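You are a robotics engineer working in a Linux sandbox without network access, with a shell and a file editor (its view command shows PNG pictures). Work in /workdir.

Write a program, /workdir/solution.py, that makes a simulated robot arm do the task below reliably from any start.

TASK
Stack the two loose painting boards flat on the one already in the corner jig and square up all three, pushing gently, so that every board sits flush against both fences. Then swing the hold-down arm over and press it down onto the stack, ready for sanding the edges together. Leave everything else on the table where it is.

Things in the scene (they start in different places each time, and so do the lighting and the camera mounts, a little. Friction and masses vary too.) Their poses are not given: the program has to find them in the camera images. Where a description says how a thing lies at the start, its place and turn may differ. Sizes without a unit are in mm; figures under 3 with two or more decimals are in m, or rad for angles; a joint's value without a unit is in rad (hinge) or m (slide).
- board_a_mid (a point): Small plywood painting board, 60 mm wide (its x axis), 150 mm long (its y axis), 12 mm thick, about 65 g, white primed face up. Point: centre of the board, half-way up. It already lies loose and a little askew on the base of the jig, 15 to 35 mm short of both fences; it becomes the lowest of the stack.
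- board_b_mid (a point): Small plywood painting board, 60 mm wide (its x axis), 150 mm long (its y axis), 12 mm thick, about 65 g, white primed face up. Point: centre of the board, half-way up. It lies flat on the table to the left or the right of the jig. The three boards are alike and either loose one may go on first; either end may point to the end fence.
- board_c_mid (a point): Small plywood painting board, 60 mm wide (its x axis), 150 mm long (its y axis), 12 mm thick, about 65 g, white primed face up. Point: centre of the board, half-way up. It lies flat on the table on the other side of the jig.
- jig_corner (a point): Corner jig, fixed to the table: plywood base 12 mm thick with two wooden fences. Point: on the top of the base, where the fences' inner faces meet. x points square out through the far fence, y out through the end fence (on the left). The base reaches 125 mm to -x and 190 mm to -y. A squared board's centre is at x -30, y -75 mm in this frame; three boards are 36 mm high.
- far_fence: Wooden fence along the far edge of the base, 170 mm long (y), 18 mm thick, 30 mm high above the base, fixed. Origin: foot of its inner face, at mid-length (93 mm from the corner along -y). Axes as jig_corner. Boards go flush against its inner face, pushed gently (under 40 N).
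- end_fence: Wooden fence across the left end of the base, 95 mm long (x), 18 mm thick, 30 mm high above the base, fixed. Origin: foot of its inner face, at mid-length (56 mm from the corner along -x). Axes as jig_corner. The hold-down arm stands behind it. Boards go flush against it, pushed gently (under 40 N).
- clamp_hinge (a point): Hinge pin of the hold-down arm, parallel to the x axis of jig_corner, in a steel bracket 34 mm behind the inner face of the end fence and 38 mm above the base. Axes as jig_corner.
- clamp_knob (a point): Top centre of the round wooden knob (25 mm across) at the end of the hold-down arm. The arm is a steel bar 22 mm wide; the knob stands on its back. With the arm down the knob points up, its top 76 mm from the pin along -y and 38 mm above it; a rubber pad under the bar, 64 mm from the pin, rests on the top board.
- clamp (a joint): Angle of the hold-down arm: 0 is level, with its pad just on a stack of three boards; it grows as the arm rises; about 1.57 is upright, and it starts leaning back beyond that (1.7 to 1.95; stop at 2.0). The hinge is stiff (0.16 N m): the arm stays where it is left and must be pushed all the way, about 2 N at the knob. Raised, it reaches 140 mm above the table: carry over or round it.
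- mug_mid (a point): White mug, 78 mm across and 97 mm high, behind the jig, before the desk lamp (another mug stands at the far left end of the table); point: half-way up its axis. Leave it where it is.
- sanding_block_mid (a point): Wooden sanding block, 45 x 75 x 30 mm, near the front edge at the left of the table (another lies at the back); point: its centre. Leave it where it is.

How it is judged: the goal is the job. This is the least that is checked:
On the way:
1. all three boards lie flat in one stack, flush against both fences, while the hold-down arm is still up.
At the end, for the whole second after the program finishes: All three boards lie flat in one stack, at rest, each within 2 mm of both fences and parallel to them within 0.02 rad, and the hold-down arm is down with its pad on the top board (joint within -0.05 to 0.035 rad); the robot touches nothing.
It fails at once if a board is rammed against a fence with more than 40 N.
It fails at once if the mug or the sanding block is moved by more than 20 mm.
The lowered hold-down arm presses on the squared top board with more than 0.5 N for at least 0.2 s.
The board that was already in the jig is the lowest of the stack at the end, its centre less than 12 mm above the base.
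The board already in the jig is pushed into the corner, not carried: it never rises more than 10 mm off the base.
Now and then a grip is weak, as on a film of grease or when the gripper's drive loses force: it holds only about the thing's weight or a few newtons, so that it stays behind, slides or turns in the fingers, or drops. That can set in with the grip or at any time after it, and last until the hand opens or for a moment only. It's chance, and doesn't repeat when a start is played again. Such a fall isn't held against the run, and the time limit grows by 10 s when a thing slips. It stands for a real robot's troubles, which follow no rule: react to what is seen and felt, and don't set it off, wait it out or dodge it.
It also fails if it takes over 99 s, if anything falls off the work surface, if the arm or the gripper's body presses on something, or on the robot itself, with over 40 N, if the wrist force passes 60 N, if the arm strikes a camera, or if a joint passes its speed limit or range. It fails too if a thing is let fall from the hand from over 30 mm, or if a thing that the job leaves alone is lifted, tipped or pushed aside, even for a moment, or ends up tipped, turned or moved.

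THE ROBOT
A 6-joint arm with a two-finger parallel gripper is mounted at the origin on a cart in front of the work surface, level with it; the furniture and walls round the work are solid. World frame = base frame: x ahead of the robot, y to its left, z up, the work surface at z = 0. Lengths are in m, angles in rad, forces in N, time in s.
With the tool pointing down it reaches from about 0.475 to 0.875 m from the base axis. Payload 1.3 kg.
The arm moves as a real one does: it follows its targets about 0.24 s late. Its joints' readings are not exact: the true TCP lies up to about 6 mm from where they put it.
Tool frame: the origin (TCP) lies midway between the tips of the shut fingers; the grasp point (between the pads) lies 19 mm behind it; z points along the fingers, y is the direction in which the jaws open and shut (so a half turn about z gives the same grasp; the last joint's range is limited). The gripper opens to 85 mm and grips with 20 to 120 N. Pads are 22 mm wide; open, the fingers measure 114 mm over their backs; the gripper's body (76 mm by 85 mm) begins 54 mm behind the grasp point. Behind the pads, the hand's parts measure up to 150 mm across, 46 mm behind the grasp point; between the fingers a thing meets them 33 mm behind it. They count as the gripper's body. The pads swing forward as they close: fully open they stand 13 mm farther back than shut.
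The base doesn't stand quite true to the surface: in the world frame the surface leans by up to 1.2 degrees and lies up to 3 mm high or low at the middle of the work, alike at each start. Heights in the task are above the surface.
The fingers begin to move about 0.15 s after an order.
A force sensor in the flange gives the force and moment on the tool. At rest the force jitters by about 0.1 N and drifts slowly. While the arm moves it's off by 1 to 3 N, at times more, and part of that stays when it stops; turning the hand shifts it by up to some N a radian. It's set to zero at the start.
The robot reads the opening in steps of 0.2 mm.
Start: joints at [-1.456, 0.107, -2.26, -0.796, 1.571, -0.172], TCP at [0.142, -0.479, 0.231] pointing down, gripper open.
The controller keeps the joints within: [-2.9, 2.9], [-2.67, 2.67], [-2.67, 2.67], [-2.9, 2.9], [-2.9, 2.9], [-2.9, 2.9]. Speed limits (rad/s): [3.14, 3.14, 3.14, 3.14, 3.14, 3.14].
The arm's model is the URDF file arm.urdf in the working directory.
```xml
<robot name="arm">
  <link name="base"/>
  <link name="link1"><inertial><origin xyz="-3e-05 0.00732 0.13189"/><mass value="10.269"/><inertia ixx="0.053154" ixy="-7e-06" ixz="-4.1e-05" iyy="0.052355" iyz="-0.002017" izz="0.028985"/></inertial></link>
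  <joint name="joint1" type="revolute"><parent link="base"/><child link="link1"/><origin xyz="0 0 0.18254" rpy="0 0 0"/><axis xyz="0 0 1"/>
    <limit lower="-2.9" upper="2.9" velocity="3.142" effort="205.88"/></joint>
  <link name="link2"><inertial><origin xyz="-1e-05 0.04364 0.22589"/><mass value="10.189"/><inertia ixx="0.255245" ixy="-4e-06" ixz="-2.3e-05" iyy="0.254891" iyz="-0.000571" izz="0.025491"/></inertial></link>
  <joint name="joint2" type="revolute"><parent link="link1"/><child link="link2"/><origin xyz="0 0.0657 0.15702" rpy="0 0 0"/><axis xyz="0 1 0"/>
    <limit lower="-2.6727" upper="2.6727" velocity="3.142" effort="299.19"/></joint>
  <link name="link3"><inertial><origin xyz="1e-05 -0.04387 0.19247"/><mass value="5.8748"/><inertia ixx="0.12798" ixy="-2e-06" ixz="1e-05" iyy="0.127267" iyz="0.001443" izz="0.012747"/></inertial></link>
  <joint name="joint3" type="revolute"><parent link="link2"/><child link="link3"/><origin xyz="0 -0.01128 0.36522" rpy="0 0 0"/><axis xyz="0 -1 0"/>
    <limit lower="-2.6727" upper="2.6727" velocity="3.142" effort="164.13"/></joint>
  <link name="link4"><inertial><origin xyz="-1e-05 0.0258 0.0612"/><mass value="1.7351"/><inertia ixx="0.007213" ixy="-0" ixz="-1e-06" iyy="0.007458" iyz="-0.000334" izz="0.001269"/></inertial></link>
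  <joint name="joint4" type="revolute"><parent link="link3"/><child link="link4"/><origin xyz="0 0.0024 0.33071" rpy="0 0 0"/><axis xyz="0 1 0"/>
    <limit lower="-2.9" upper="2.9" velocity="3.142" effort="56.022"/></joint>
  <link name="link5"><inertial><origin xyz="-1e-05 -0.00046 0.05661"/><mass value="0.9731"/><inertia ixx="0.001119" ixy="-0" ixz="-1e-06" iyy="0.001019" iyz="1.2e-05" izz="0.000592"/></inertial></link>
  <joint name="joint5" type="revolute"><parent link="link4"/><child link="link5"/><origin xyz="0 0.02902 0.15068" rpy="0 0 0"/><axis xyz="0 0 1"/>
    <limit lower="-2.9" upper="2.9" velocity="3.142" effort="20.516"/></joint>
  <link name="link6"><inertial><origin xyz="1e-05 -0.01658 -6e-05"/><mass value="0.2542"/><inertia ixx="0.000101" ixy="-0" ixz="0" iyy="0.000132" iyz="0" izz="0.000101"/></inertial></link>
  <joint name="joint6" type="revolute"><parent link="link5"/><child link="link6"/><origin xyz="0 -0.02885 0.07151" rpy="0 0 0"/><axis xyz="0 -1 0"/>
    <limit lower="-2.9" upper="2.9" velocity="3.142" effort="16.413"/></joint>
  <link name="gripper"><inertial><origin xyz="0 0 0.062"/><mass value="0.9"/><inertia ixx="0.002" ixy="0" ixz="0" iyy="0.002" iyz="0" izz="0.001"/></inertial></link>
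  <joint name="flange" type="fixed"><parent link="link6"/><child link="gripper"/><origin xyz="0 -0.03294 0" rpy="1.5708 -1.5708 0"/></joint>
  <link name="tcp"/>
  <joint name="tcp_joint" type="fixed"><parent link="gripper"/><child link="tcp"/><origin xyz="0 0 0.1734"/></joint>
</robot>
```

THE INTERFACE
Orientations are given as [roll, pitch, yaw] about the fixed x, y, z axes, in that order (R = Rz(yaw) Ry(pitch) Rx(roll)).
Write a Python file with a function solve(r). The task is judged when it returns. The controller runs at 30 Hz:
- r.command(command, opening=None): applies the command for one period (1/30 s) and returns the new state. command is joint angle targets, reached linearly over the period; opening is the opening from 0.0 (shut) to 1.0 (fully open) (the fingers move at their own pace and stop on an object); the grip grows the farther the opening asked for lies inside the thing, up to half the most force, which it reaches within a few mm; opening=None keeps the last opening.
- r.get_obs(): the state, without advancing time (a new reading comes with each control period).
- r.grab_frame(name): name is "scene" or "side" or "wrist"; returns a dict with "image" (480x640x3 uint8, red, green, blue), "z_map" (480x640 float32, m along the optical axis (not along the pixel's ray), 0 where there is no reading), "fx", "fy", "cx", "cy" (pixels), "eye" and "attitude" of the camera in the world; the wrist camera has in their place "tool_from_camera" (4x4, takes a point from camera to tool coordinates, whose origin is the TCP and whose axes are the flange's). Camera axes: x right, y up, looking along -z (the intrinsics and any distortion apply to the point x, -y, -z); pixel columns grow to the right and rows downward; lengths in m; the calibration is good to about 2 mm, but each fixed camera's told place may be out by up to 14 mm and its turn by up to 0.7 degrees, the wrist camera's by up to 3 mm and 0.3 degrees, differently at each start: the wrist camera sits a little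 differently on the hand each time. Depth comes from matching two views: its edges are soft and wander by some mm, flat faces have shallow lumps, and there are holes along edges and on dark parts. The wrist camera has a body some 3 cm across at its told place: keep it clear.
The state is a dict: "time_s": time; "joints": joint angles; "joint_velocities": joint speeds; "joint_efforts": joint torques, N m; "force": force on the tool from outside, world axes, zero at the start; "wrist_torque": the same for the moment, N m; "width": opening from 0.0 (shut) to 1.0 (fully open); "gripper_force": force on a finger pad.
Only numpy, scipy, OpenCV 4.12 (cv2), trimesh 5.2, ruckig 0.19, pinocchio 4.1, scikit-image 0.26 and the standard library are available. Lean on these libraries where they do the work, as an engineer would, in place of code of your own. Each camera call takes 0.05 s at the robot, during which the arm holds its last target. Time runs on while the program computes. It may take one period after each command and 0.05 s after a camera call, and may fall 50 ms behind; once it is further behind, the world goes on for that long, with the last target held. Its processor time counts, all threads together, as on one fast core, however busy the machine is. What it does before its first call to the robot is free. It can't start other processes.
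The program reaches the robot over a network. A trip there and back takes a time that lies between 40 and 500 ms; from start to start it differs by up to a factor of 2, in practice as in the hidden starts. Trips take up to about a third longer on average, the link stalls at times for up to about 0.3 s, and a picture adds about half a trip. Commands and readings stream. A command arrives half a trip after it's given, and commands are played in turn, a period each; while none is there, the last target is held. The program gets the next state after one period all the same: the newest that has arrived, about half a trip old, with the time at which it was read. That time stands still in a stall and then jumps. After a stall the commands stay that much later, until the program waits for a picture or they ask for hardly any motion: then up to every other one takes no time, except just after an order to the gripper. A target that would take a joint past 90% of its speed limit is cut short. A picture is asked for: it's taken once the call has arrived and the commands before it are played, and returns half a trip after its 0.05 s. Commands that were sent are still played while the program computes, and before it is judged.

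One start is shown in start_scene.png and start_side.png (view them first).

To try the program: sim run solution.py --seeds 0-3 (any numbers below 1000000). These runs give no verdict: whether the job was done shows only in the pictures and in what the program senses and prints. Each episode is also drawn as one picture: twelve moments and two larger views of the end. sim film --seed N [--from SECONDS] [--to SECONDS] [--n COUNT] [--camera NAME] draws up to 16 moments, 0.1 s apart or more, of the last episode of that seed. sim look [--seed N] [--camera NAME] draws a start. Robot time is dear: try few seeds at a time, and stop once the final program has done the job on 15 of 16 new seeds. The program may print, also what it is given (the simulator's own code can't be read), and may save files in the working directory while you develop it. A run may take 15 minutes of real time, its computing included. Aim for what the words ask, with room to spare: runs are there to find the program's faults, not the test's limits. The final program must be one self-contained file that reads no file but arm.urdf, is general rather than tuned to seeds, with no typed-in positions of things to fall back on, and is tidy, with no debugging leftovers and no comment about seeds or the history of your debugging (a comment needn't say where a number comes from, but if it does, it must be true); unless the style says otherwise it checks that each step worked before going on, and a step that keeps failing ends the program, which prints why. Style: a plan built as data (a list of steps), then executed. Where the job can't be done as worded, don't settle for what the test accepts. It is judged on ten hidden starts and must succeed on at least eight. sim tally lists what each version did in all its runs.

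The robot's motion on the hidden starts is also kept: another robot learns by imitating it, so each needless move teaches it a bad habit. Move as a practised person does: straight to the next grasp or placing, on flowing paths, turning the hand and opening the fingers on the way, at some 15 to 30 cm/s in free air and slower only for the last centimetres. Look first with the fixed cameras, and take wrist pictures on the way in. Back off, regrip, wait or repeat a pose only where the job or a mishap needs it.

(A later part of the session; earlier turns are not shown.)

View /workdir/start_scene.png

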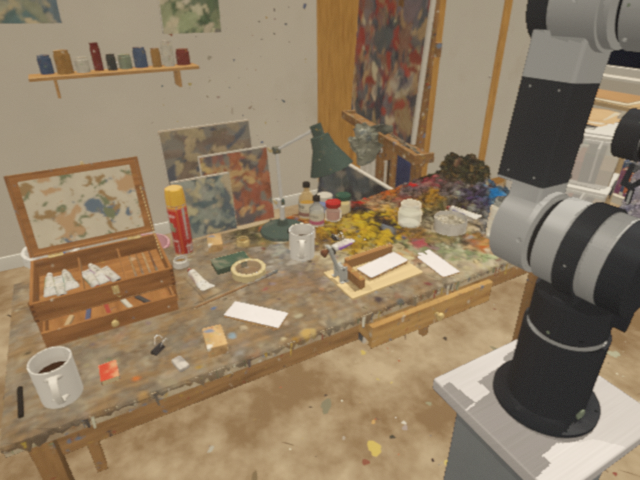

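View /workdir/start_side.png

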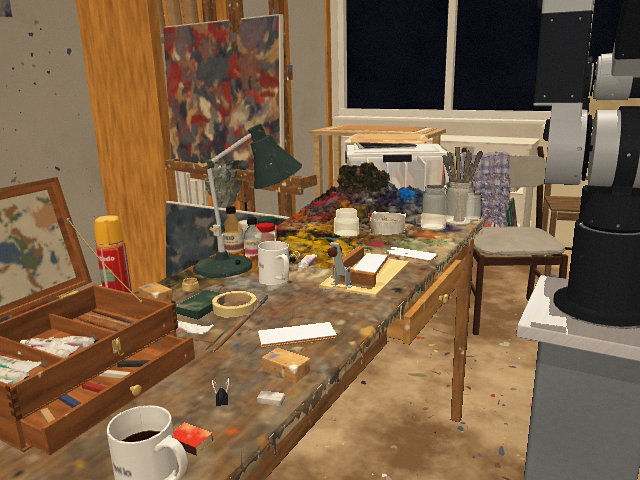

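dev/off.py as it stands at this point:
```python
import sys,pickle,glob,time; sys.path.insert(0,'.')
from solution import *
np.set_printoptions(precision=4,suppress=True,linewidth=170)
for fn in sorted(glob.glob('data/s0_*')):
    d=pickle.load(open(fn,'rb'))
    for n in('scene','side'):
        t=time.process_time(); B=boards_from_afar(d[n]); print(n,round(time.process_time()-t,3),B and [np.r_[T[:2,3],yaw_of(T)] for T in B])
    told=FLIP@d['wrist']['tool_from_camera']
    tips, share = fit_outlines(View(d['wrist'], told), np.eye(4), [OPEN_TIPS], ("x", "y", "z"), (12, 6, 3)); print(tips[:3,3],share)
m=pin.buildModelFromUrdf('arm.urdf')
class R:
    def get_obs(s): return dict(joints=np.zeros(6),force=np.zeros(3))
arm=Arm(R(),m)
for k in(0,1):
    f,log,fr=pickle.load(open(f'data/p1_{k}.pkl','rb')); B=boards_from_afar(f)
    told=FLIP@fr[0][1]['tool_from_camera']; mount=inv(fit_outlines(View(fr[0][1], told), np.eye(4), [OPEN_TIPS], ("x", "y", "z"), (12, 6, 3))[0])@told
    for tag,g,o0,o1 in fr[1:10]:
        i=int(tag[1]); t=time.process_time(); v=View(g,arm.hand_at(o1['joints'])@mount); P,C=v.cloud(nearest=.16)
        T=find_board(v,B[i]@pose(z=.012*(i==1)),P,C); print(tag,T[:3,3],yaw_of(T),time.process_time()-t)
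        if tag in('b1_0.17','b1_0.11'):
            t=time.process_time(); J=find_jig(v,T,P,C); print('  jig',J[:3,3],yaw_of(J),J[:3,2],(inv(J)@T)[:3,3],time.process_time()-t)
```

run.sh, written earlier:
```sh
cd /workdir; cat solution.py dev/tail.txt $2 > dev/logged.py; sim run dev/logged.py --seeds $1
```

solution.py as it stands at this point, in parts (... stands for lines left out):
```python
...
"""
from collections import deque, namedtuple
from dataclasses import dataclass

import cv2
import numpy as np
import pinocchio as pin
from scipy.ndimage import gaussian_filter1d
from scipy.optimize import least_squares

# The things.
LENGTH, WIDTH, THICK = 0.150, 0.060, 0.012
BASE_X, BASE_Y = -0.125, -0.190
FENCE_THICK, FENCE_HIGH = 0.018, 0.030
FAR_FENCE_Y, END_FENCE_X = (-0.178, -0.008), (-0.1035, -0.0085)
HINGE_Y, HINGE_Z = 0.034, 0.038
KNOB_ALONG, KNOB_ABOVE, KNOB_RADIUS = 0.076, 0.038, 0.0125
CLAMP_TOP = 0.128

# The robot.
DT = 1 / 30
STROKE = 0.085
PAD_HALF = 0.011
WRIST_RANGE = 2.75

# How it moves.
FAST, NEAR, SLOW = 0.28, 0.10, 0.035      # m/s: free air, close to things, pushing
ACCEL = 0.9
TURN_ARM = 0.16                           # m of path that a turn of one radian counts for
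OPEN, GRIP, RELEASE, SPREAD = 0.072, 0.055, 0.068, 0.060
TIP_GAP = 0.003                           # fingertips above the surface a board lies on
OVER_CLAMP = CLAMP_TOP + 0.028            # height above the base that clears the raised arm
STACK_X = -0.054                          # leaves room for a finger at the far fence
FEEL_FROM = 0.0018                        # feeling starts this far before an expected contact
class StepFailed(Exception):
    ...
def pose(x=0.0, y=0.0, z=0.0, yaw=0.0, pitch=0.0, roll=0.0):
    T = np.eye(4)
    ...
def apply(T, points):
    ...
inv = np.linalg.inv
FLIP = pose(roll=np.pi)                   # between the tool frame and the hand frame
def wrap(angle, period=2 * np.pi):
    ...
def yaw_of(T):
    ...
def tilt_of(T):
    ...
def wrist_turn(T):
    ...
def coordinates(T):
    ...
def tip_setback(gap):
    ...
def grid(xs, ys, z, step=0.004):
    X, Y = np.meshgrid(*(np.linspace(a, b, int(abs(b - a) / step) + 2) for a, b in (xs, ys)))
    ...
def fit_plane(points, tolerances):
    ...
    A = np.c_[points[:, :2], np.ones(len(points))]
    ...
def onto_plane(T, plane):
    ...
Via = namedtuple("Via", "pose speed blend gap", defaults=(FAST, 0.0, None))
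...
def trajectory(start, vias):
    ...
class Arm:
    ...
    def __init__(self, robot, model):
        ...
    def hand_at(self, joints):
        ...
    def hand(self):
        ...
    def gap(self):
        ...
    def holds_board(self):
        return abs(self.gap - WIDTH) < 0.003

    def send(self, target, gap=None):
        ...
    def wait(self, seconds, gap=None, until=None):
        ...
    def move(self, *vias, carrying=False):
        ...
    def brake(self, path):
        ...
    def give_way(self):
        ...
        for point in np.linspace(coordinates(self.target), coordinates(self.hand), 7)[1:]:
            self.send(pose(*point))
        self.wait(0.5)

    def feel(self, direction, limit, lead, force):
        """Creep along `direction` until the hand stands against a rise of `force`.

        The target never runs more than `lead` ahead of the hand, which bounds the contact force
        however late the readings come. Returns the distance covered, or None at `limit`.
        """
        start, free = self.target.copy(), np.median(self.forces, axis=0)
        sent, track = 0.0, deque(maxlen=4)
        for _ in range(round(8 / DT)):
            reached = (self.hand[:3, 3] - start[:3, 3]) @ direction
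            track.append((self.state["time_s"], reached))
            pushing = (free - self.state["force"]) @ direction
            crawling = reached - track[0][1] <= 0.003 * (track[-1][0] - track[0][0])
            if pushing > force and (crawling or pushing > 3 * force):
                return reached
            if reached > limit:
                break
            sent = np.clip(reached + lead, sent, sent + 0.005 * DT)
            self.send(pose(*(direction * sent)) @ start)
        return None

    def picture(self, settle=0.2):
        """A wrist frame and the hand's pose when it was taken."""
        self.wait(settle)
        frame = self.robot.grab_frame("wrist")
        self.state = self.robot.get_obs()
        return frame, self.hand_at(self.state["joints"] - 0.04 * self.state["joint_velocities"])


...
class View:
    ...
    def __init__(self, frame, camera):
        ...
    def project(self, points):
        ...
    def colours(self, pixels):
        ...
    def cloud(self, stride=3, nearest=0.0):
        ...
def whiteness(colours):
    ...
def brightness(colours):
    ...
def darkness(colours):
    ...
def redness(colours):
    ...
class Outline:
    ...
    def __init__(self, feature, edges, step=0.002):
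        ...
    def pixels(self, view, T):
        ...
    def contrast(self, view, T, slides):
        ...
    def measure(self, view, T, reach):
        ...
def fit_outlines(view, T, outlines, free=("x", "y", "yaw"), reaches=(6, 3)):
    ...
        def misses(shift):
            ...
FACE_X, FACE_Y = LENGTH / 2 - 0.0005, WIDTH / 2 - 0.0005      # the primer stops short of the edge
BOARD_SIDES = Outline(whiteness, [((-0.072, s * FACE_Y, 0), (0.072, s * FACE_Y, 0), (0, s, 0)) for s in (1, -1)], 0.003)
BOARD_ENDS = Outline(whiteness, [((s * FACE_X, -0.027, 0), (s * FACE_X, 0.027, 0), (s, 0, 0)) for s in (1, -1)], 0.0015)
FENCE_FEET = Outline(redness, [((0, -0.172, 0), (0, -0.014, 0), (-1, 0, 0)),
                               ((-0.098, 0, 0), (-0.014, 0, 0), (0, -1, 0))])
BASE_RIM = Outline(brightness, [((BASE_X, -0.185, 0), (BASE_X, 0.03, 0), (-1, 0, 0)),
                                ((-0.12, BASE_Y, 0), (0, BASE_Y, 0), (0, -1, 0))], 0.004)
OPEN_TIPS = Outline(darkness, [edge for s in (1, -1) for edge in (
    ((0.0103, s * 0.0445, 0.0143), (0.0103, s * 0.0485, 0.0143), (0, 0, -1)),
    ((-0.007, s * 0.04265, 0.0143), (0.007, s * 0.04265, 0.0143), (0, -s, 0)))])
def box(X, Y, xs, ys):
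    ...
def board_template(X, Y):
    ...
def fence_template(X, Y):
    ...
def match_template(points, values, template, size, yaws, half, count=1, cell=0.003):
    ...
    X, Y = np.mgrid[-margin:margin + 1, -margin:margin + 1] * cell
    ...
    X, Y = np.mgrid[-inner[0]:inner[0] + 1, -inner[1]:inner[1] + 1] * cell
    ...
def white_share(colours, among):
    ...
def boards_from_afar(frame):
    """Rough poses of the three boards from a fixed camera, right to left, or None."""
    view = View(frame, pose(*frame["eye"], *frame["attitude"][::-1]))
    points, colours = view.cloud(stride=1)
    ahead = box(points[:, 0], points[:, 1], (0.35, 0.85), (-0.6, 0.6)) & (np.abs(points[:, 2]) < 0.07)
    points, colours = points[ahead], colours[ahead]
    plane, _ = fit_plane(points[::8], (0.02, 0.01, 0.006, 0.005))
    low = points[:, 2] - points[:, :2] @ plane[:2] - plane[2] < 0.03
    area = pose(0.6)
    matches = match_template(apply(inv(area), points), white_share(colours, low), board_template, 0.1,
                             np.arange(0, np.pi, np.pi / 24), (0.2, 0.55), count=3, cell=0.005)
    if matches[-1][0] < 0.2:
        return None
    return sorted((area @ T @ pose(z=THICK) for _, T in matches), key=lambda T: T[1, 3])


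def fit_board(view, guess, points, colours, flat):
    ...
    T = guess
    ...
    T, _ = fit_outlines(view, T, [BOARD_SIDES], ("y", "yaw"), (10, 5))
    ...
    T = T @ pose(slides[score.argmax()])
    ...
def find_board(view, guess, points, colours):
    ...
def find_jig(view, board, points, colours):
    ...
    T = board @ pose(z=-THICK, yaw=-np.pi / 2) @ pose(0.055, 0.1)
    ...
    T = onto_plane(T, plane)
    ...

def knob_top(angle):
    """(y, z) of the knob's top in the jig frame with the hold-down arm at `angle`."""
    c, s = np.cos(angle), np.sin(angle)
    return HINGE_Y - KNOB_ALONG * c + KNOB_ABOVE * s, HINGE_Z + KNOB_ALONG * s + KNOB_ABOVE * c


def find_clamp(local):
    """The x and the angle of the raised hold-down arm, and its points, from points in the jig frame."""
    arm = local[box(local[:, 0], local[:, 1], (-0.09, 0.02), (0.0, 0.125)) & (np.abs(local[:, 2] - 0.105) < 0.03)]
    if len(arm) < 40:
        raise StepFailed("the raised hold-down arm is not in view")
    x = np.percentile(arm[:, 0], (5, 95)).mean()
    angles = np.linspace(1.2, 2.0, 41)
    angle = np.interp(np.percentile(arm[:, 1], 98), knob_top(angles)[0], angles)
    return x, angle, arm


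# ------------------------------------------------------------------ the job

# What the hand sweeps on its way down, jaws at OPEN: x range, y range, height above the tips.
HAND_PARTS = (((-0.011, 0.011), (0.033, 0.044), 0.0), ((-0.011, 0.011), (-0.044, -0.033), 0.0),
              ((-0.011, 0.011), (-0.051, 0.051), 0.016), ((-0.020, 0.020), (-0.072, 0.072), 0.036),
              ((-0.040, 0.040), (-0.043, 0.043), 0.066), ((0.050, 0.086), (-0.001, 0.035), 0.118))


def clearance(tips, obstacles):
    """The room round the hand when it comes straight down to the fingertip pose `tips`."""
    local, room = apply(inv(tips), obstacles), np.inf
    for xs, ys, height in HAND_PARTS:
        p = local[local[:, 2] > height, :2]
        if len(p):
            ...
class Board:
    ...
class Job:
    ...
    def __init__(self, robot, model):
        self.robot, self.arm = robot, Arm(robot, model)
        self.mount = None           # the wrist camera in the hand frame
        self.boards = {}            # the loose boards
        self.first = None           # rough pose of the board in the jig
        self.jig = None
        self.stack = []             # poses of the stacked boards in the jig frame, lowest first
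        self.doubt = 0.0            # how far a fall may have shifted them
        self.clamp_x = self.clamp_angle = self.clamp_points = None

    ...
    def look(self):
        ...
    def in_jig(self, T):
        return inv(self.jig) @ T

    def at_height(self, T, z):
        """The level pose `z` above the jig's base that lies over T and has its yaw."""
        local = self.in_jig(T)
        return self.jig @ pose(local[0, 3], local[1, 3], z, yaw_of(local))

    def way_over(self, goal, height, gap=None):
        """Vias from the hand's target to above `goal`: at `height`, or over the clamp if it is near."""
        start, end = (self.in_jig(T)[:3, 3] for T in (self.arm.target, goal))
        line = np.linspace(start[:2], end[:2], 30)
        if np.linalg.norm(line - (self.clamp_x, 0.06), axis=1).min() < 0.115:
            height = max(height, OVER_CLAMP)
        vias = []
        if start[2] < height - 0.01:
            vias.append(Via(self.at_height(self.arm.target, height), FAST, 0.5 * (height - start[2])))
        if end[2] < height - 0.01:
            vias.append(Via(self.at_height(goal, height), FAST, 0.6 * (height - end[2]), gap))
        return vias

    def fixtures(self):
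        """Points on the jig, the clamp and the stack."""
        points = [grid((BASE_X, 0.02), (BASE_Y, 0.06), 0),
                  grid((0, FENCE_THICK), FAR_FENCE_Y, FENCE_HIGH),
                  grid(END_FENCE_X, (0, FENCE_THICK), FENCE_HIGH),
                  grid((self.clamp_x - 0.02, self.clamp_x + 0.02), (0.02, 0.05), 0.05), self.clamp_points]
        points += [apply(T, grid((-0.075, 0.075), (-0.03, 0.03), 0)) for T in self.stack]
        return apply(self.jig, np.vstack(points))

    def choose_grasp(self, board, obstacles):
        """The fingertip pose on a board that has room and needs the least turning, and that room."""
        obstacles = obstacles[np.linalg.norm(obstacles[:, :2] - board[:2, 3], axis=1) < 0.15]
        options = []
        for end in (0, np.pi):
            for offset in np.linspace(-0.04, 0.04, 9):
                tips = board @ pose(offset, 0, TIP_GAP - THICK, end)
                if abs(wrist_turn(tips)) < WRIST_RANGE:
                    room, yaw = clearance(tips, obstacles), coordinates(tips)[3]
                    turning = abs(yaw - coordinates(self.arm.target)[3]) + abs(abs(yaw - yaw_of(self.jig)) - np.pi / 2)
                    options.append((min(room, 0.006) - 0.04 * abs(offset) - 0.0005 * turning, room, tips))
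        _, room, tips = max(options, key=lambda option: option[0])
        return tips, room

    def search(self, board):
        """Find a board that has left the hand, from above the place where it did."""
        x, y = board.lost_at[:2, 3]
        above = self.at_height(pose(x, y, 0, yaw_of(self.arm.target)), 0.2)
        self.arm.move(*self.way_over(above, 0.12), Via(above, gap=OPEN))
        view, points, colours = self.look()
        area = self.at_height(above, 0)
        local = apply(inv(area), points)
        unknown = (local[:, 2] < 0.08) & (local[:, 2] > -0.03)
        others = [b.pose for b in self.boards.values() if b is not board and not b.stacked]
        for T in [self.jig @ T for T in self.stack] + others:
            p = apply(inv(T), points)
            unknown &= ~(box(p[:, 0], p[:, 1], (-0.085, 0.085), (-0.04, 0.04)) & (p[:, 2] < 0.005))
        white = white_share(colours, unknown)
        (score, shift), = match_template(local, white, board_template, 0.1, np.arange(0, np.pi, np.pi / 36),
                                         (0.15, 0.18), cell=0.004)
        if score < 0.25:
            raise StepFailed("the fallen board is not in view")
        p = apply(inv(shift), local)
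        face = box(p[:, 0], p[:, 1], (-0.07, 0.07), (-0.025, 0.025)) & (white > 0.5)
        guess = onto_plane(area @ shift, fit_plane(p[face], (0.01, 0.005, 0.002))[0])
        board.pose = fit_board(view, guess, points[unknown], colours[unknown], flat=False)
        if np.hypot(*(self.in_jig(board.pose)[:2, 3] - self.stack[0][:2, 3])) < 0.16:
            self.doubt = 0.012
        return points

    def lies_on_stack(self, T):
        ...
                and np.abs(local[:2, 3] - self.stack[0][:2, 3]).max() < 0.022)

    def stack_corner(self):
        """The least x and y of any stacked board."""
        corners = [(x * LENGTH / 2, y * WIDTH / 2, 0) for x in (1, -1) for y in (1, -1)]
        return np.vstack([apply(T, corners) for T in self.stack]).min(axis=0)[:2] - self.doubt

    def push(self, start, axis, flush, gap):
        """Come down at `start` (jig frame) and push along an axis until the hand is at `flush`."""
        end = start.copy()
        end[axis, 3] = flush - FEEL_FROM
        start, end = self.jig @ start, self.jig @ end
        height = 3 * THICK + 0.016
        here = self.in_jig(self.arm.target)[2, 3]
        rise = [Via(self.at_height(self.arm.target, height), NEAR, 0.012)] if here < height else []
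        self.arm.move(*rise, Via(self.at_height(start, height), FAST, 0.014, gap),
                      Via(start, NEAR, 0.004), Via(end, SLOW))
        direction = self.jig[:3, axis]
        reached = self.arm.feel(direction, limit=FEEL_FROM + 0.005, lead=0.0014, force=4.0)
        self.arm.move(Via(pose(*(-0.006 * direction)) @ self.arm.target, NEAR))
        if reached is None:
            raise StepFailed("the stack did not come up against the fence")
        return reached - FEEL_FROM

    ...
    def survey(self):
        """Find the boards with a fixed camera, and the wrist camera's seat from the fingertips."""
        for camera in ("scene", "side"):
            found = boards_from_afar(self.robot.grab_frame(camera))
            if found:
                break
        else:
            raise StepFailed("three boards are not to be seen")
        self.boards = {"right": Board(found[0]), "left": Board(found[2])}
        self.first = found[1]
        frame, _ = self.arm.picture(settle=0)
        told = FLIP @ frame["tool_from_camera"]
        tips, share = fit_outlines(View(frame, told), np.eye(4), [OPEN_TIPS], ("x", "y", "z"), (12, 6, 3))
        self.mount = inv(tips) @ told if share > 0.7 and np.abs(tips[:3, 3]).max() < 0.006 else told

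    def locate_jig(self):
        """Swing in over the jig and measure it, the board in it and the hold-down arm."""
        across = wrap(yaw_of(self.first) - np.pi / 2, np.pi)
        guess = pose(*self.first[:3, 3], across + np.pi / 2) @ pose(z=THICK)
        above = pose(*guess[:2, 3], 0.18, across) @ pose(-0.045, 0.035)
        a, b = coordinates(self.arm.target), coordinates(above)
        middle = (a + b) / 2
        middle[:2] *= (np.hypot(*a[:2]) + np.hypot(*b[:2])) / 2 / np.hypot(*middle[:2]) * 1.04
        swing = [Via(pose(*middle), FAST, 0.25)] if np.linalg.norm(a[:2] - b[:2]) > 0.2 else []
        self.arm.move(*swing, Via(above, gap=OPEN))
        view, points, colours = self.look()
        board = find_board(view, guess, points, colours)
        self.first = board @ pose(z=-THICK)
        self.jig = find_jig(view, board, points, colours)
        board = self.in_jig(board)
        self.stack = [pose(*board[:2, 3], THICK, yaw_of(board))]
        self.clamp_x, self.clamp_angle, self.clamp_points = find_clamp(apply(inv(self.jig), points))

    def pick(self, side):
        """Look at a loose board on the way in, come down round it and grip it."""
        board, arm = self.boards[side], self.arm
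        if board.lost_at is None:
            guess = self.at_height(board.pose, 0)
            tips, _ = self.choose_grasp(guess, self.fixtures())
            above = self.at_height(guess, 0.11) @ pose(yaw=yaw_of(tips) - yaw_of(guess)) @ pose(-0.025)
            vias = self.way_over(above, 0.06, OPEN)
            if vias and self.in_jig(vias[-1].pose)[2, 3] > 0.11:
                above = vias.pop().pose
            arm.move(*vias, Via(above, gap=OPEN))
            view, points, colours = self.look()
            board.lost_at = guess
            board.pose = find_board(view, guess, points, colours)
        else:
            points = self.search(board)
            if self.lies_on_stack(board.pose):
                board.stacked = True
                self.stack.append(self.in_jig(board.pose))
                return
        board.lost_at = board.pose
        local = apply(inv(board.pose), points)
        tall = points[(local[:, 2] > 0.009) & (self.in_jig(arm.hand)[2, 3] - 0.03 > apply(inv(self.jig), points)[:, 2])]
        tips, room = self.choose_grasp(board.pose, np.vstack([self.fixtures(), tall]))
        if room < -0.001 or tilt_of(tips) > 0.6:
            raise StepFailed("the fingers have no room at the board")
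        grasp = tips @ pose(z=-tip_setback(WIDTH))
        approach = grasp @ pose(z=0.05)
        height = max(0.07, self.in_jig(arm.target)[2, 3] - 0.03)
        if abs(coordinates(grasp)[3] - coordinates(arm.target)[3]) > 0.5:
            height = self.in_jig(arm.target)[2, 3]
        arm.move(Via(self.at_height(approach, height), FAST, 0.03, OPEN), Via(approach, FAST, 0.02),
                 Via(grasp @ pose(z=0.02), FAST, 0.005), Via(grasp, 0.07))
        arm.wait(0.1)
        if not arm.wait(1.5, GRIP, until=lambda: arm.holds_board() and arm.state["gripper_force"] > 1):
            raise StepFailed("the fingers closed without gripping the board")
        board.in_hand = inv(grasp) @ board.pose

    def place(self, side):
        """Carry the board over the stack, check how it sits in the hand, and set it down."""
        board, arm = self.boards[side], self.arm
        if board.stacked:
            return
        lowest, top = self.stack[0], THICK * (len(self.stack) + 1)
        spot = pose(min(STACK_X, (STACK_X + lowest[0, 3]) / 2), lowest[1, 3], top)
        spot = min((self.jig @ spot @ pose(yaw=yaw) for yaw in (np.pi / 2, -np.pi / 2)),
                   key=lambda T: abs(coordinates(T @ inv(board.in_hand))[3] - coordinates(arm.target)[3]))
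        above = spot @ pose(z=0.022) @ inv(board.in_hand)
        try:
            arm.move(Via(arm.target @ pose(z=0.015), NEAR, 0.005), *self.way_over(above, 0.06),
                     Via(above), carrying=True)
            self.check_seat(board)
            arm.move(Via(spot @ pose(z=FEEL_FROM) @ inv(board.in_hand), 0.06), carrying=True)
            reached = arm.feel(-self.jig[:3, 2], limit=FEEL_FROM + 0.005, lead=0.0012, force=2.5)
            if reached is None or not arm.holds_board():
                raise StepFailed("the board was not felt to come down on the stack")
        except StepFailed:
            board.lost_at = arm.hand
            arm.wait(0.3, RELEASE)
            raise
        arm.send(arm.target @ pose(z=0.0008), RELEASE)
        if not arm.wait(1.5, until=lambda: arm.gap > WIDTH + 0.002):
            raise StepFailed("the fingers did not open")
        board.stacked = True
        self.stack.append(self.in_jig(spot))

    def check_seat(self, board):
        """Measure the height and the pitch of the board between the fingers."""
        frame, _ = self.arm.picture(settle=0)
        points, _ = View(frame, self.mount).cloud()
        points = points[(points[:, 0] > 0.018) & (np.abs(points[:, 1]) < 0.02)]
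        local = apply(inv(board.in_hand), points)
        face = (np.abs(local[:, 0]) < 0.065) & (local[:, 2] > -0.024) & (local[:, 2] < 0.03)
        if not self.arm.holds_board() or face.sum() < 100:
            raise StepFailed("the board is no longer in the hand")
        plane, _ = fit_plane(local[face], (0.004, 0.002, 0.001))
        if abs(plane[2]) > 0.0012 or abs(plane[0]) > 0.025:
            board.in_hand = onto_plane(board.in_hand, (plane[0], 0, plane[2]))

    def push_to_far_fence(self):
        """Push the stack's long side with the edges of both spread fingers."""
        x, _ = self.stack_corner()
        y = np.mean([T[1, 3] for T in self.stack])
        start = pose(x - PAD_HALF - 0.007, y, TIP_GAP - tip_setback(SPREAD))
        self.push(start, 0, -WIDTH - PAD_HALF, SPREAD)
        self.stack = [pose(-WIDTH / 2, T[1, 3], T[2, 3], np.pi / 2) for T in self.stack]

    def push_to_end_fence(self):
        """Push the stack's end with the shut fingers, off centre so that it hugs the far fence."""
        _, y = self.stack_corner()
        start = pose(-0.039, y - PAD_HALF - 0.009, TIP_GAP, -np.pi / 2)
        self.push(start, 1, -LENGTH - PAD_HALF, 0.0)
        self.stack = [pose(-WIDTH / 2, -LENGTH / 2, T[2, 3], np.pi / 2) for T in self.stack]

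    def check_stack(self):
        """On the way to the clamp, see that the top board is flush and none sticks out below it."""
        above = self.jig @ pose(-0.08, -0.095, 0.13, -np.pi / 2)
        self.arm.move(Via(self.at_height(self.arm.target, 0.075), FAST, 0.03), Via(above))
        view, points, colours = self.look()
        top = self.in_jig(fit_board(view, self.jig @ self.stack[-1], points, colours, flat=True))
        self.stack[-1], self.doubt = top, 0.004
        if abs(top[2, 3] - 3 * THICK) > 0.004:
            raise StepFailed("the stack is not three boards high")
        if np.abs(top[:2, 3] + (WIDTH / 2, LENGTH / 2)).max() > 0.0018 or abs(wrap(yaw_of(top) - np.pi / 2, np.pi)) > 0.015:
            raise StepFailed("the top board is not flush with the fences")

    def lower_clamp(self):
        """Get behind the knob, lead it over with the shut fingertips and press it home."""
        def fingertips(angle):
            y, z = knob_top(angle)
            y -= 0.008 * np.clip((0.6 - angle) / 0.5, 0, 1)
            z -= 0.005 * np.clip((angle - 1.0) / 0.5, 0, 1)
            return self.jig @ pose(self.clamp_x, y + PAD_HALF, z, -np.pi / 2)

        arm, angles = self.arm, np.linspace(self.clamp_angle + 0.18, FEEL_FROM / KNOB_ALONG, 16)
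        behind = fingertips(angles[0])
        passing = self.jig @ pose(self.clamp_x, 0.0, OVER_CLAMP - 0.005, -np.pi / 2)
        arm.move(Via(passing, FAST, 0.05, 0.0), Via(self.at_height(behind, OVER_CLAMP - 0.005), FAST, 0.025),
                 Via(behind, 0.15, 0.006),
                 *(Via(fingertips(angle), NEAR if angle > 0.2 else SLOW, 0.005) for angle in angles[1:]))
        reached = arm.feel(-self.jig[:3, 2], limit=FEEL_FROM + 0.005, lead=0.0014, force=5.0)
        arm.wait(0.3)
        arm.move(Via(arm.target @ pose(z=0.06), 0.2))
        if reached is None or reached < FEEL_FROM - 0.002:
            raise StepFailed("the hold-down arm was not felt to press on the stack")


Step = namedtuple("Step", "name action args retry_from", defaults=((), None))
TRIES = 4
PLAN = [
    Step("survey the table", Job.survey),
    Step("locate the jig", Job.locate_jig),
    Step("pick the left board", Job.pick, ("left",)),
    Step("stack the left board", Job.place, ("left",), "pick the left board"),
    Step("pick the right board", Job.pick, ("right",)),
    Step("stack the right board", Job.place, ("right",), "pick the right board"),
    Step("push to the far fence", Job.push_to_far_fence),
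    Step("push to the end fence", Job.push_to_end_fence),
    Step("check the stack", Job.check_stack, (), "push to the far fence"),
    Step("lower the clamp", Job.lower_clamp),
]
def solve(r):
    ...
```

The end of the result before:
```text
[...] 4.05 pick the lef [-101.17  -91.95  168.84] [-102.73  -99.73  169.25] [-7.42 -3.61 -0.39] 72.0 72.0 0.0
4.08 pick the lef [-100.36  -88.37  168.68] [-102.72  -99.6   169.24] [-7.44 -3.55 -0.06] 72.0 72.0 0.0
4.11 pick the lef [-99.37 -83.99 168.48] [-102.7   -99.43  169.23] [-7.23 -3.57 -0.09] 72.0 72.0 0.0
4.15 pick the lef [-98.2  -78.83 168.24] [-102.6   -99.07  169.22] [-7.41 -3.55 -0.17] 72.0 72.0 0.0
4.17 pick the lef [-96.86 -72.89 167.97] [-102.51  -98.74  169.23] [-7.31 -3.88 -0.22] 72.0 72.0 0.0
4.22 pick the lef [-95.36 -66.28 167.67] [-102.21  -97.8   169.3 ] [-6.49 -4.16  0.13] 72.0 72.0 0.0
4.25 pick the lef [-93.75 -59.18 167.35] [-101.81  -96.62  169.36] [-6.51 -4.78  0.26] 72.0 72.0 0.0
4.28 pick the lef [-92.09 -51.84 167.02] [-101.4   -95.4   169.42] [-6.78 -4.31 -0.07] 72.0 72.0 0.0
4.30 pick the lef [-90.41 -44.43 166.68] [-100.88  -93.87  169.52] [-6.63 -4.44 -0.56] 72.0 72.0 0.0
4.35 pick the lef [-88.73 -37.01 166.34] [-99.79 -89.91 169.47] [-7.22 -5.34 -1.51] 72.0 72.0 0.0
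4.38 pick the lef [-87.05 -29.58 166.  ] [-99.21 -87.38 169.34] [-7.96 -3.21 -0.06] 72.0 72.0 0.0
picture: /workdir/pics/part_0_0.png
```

```bash
cd /workdir; cat > dev/ed.py <<'E'
s=open('/workdir/solution.py').read()
def rep(a,b):
    global s
    assert s.count(a)==1,(s.count(a),a)
    s=s.replace(a,b)
def between(a,b,new):
    global s
    assert s.count(a)==1,a
    i=s.index(a); j=s.index(b,i); s=s[:i]+new+s[j:]
def save(): open('/workdir/solution.py','w').write(s)
E
python - <<'E'
exec(open('dev/ed.py').read())
rep("from scipy.ndimage","from scipy.interpolate import CubicHermiteSpline\nfrom scipy.ndimage")
rep("CLAMP_TOP = 0.128\n","CLAMP_TOP, CLAMP_BACK = 0.128, 0.100       # how high and how far along y the raised arm can reach\nCLAMP_STOP = 2.0\n")
between("    def picture(self","\n\n# ----",'''    def picture(self):
        """A wrist frame and the hand's pose when it was taken, as the hand comes to rest."""
        self.wait(1.0, until=lambda: np.abs(self.hand - self.target)[:3, 3].max() < 0.003
                  and np.abs(self.state["joint_velocities"]).max() < 0.08)
        before = self.state
        frame = self.robot.grab_frame("wrist")
        after = self.state = self.robot.get_obs()
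        times, joints, speeds = ([before[key], after[key]] for key in ("time_s", "joints", "joint_velocities"))
        if times[1] - times[0] < PICTURE_AGE:
            return frame, self.hand
        return frame, self.hand_at(CubicHermiteSpline(times, joints, speeds)(times[1] - PICTURE_AGE))
''')
rep("WRIST_RANGE = 2.75\n","WRIST_RANGE = 2.75\nPICTURE_AGE = 0.1                         # s by which a picture is older than the next reading\n")
rep("frame, _ = self.arm.picture(settle=0)\n        told","frame = self.robot.grab_frame(\"wrist\")\n        told")
rep("""        frame, _ = self.arm.picture(settle=0)
        points, _ = View(frame, self.mount).cloud()""","""        points, _ = View(self.robot.grab_frame("wrist"), self.mount).cloud()""")
rep("return abs(self.gap - WIDTH) < 0.003","return GRIP + 0.0012 < self.gap < WIDTH + 0.003")
rep("""        if abs(plane[2]) > 0.0012 or abs(plane[0]) > 0.025:
            board.in_hand = onto_plane(board.in_hand, (plane[0], 0, plane[2]))
""","""        board.in_hand = onto_plane(board.in_hand, (plane[0] if abs(plane[0]) > 0.025 else 0, 0, plane[2]))
""")
rep("""        The target never runs more than `lead` ahead of the hand, which bounds the contact force
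        however late the readings come. Returns the distance covered, or None at `limit`.
""","""        The target stays within `lead` of the hand (a little more as time passes), which bounds the
        contact force however late the readings come. Returns the distance covered, or None at `limit`.
""")
rep("for _ in range(round(8 / DT)):","for seconds in np.arange(0, 4, DT):")
rep("np.clip(reached + lead, sent, sent + 0.005 * DT)","np.clip(reached + lead * max(1, 0.6 + 0.3 * seconds), sent, sent + 0.005 * DT)")
rep("- plane[2] < 0.03","- plane[2] < 0.04")
between("def find_clamp(","\n\n# ----",'''def find_clamp(local):
    """The x of the raised hold-down arm, from points in the jig frame."""
    arm = local[box(local[:, 0], local[:, 1], (-0.09, 0.02), (0.0, CLAMP_BACK)) & (np.abs(local[:, 2] - 0.1) < 0.035)]
    if len(arm) < 40:
        raise StepFailed("the raised hold-down arm is not in view")
    return np.percentile(arm[:, 0], (5, 95)).mean()


def sticks_out(view, top):
    """Whether white shows beyond the open sides of the top board (x towards the end fence), below it."""
    long_side = (np.linspace((-0.07, WIDTH / 2, 0), (0.0, WIDTH / 2, 0), 30), np.array([0, 1, 0]))
    end = (np.linspace((-LENGTH / 2, -0.026, 0), (-LENGTH / 2, 0.026, 0), 30), np.array([-1, 0, 0]))
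    for edge, out in (long_side, end):
        face, *below = view.colours(view.project(apply(top, [edge - 0.003 * out] + [
            edge + 0.0015 * out - (0, 0, k * THICK) for k in (1, 2)])))
        for colours in below:
            if np.mean(np.abs(np.log(colours / face)).max(axis=1) < 0.12) > 0.3:
                return True
    return False
''')
rep("self.clamp_x = self.clamp_angle = self.clamp_points = None","self.clamp_x = None")
rep("self.clamp_x, self.clamp_angle, self.clamp_points = find_clamp","self.clamp_x = find_clamp")
rep("(0.02, 0.05), 0.05), self.clamp_points]","(0.02, 0.05), 0.05),\n                  grid((self.clamp_x - KNOB_RADIUS, self.clamp_x + KNOB_RADIUS), (0.03, CLAMP_BACK), CLAMP_TOP)]")
rep("np.linspace(self.clamp_angle + 0.18,","np.linspace(CLAMP_STOP + 0.12,")
rep("min(room, 0.006)","min(room, 0.008)")
rep("pose(-0.045, 0.035)","pose(-0.045, 0.04)")
between("    def way_over(","    def fixtures(",'''    def way_over(self, start, goal, height, gap=None):
        """Vias from `start` to above `goal`: at `height`, or over the clamp if the way leads near it."""
        a, b = (self.in_jig(T)[:3, 3] for T in (start, goal))
        if np.linalg.norm(np.linspace(a[:2], b[:2], 30) - (self.clamp_x, 0.06), axis=1).min() < 0.115:
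            height = max(height, OVER_CLAMP)
        vias = []
        if a[2] < height - 0.01:
            vias.append(Via(self.at_height(start, height), FAST, min(0.035, 0.5 * (height - a[2]))))
        if b[2] < height - 0.01:
            vias.append(Via(self.at_height(goal, height), FAST, 0.6 * (height - b[2]), gap))
        return vias

    def lift(self, board):
        """Vias that take a gripped board up, and out from under the knob if it lies there."""
        vias = [Via(self.arm.target @ pose(z=0.015), NEAR, 0.005)]
        face = apply(self.in_jig(board.pose), grid((-0.075, 0.075), (-0.03, 0.03), 0))
        behind = face[(np.abs(face[:, 0] - self.clamp_x) < 0.03) & (face[:, 1] > HINGE_Y), 1]
        shift = CLAMP_BACK + 0.018 - behind.min(initial=np.inf)
        if shift > 0:
            vias.append(Via(self.at_height(self.arm.target, 0.03), FAST, 0.015))
            vias.append(Via(pose(*(shift * self.jig[:3, 1])) @ self.at_height(self.arm.target, 0.06), FAST, 0.02))
        return vias

''')
rep("self.way_over(above, 0.12)","self.way_over(self.arm.target, above, 0.12)")
rep("self.way_over(above, 0.06, OPEN)","self.way_over(arm.target, above, 0.06, OPEN)")
rep("""            arm.move(Via(arm.target @ pose(z=0.015), NEAR, 0.005), *self.way_over(above, 0.06),
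                     Via(above), carrying=True)
""","""            lift = self.lift(board)
            arm.move(*lift, *self.way_over(lift[-1].pose, above, 0.06), Via(above), carrying=True)
""")
between("    def push(self","    # Steps.",'''    def push(self, start, axis, flush, gap, lead):
        """Come down at `start` (jig frame) and push along an axis until the hand is at `flush`.

        The fingers rise a little as they push, so that their grip on the edges adds no load.
        """
        end = start @ pose(z=0.0015)
        end[axis, 3] = flush - FEEL_FROM
        start, end = self.jig @ start, self.jig @ end
        height = 3 * THICK + 0.016
        here = self.in_jig(self.arm.target)[2, 3]
        rise = [Via(self.at_height(self.arm.target, height), NEAR, 0.012)] if here < height else []
        self.arm.move(*rise, Via(self.at_height(start, height), FAST, 0.014, gap),
                      Via(start, NEAR, 0.004), Via(end, SLOW))
        direction = self.jig[:3, axis]
        reached = self.arm.feel(direction, limit=FEEL_FROM + 0.005, lead=lead, force=5.0)
        self.arm.move(Via(pose(*(-0.007 * direction)) @ self.arm.target, NEAR))
        if reached is None:
            raise StepFailed("the stack did not come up against the fence")

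''')
rep("-WIDTH - PAD_HALF, SPREAD)","-WIDTH - PAD_HALF, SPREAD, lead=0.0018)")
rep("-LENGTH - PAD_HALF, 0.0)","-LENGTH - PAD_HALF, 0.0, lead=0.0032)")
between("        top = self.in_jig(fit_board(","    def lower_clamp",'''        top = fit_board(view, self.jig @ self.stack[-1], points, colours, flat=True)
        jig, share = fit_outlines(view, self.jig, [BASE_RIM], reaches=(6, 3))
        local = inv(jig if share > 0.25 else self.jig) @ top
        self.stack[-1], self.doubt = local, 0.004
        if abs(local[2, 3] - 3 * THICK) > 0.004:
            raise StepFailed("the stack is not three boards high")
        gaps = -local[:2, 3] - (WIDTH / 2, LENGTH / 2)
        if gaps.max() > 0.0018 or abs(yaw_of(local) - np.pi / 2) > 0.015:
            raise StepFailed("the top board is not flush with the fences")
        if sticks_out(view, top):
            raise StepFailed("a lower board sticks out of the stack")

''')
save()
E
sed -i 's/ {job.clamp_angle:.2f}//' dev/tail.txt; OMP_NUM_THREADS=1 python dev/off.py | grep scene; sh dev/run.sh 0-1
```

```text
scene 0.163 [array([ 0.505 , -0.15  ,  2.7489]), array([0.58  , 0.05  , 1.7017]), array([0.555, 0.425, 1.309])]
scene 0.106 [array([ 0.485 , -0.125 ,  2.8798]), array([0.55  , 0.035 , 1.4399]), array([0.5   , 0.38  , 2.7489])]
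scene 0.099 [array([ 0.505 , -0.21  ,  1.4399]), array([0.51  , 0.01  , 1.7017]), array([0.575 , 0.31  , 1.0472])]
scene 0.11 [array([ 0.48  , -0.21  ,  0.1309]), array([0.525 , 0.085 , 1.5708]), array([0.56  , 0.385 , 1.8326])]
scene 0.102 [array([ 0.49  , -0.105 ,  3.0107]), array([0.545 , 0.04  , 1.4399]), array([0.56 , 0.315, 2.618])]
scene 0.116 [array([ 0.525 , -0.185 ,  1.8326]), array([0.54  , 0.03  , 1.4399]), array([0.5   , 0.365 , 1.1781])]
seed 0: ran (40.52 s)
  peaks (forces smoothed over 0.04 s; joint_speed as a share of its limit): {'wrist_N': 16.9, 'joint_speed': 0.52}
  printed:
        0.0 survey the table: 
        0.0 locate the jig: jig [0.5849 0.2163 0.0118] -0.033 n [ 0.0039 -0.0143] A [-0.0592 -0.1042] 0.022 clamp -0.0304
        4.0 pick the left board: [0.5664 0.3912 0.0125] 1.83 tilt 0.000 inhand [0.     0.     0.0142] room 0.0143
        feel err mm -1.42 dt 0.88 F [-1.5  0.3  3.8] grip 64.5 57.7
        8.1 stack the left board: inhand [ 0.     -0.      0.0131]
       12.7 pick the right board: [ 0.4957 -0.1979  0.0075] 0.14 tilt 0.000 inhand [ 0.     -0.      0.0142] room 0.0344
        feel err mm -1.35 dt 0.89 F [-3.  -0.1  3.8] grip 64.6 57.7
       16.9 stack the right board: inhand [-0.     -0.      0.0132]
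        feel err mm -0.37 dt 1.51 F [-5.6 -0.5  4.2] grip 4.0 60.0
       21.2 push to the far fence: 
        feel err mm -1.41 dt 1.31 F [ 2.2 -5.3 -0.6] grip 4.4 0.0
       25.8 push to the end fence: 
       30.9 check the stack: top gaps [-0.7902 -0.976   0.5343] yaw -0.0008
        feel err mm 0.71 dt 1.42 F [-2.7 -4.7  6.1] grip 3.0 0.0
       32.4 lower the clamp: 
    Done: the stack is square and clamped.
    tag 699_885
seed 1: ran (47.58 s)
  peaks (forces smoothed over 0.04 s; joint_speed as a share of its limit): {'wrist_N': 17.2, 'joint_speed': 0.52}
  printed:
        0.0 survey the table: 
        0.0 locate the jig: jig [0.5964 0.1606 0.0128] 0.185 n [ 0.004  -0.0118] A [-0.0577 -0.0985] 0.045 clamp -0.0304
        4.3 pick the left board: [0.5365 0.4267 0.0146] 1.27 tilt 0.000 inhand [ 0.     -0.      0.0142] room 0.0091
        feel err mm -0.21 dt 1.39 F [-0.9  0.9  3. ] grip 64.2 57.5
        8.5 stack the left board: inhand [ 0.     -0.      0.0115]
       13.9 pick the right board: [ 0.4911 -0.1447  0.0091] 2.72 tilt 0.000 inhand [ 0.     -0.      0.0142] room 0.0248
       18.3 stack the right board: inhand [ 0.     -0.      0.0142]
    Could not stack the right board: the hand ran into something. Trying again.
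       19.8 pick the right board: [ 0.4909 -0.1435  0.0089] -0.42 tilt 0.010 inhand [-0.04    0.      0.0142] room 0.0092
        feel err mm 0.36 dt 1.66 F [-1.7  0.1  3.2] grip 64.3 57.7
       23.6 stack the right board: inhand [-0.04    0.      0.0118]
        feel err mm -1.15 dt 0.94 F [-5.3  0.   3.2] grip 3.1 60.0
       28.2 push to the far fence: 
        feel err mm -0.84 dt 1.13 F [ 2.4 -4.9 -2.1] grip 3.3 0.0
       32.5 push to the end fence: 
       37.1 check the stack: top gaps [-1.2502 -1.0065  0.2517] yaw -0.0034
        feel err mm 2.18 dt 2.12 F [-2.8 -3.6  5.6] grip 3.8 0.0
       38.7 lower the clamp: 
    Done: the stack is square and clamped.
    tag 502_092
seed 0 drawn, picture: /workdir/pics/film_11_0.png
seed 1 drawn, picture: /workdir/pics/film_11_1.png
2 run
```

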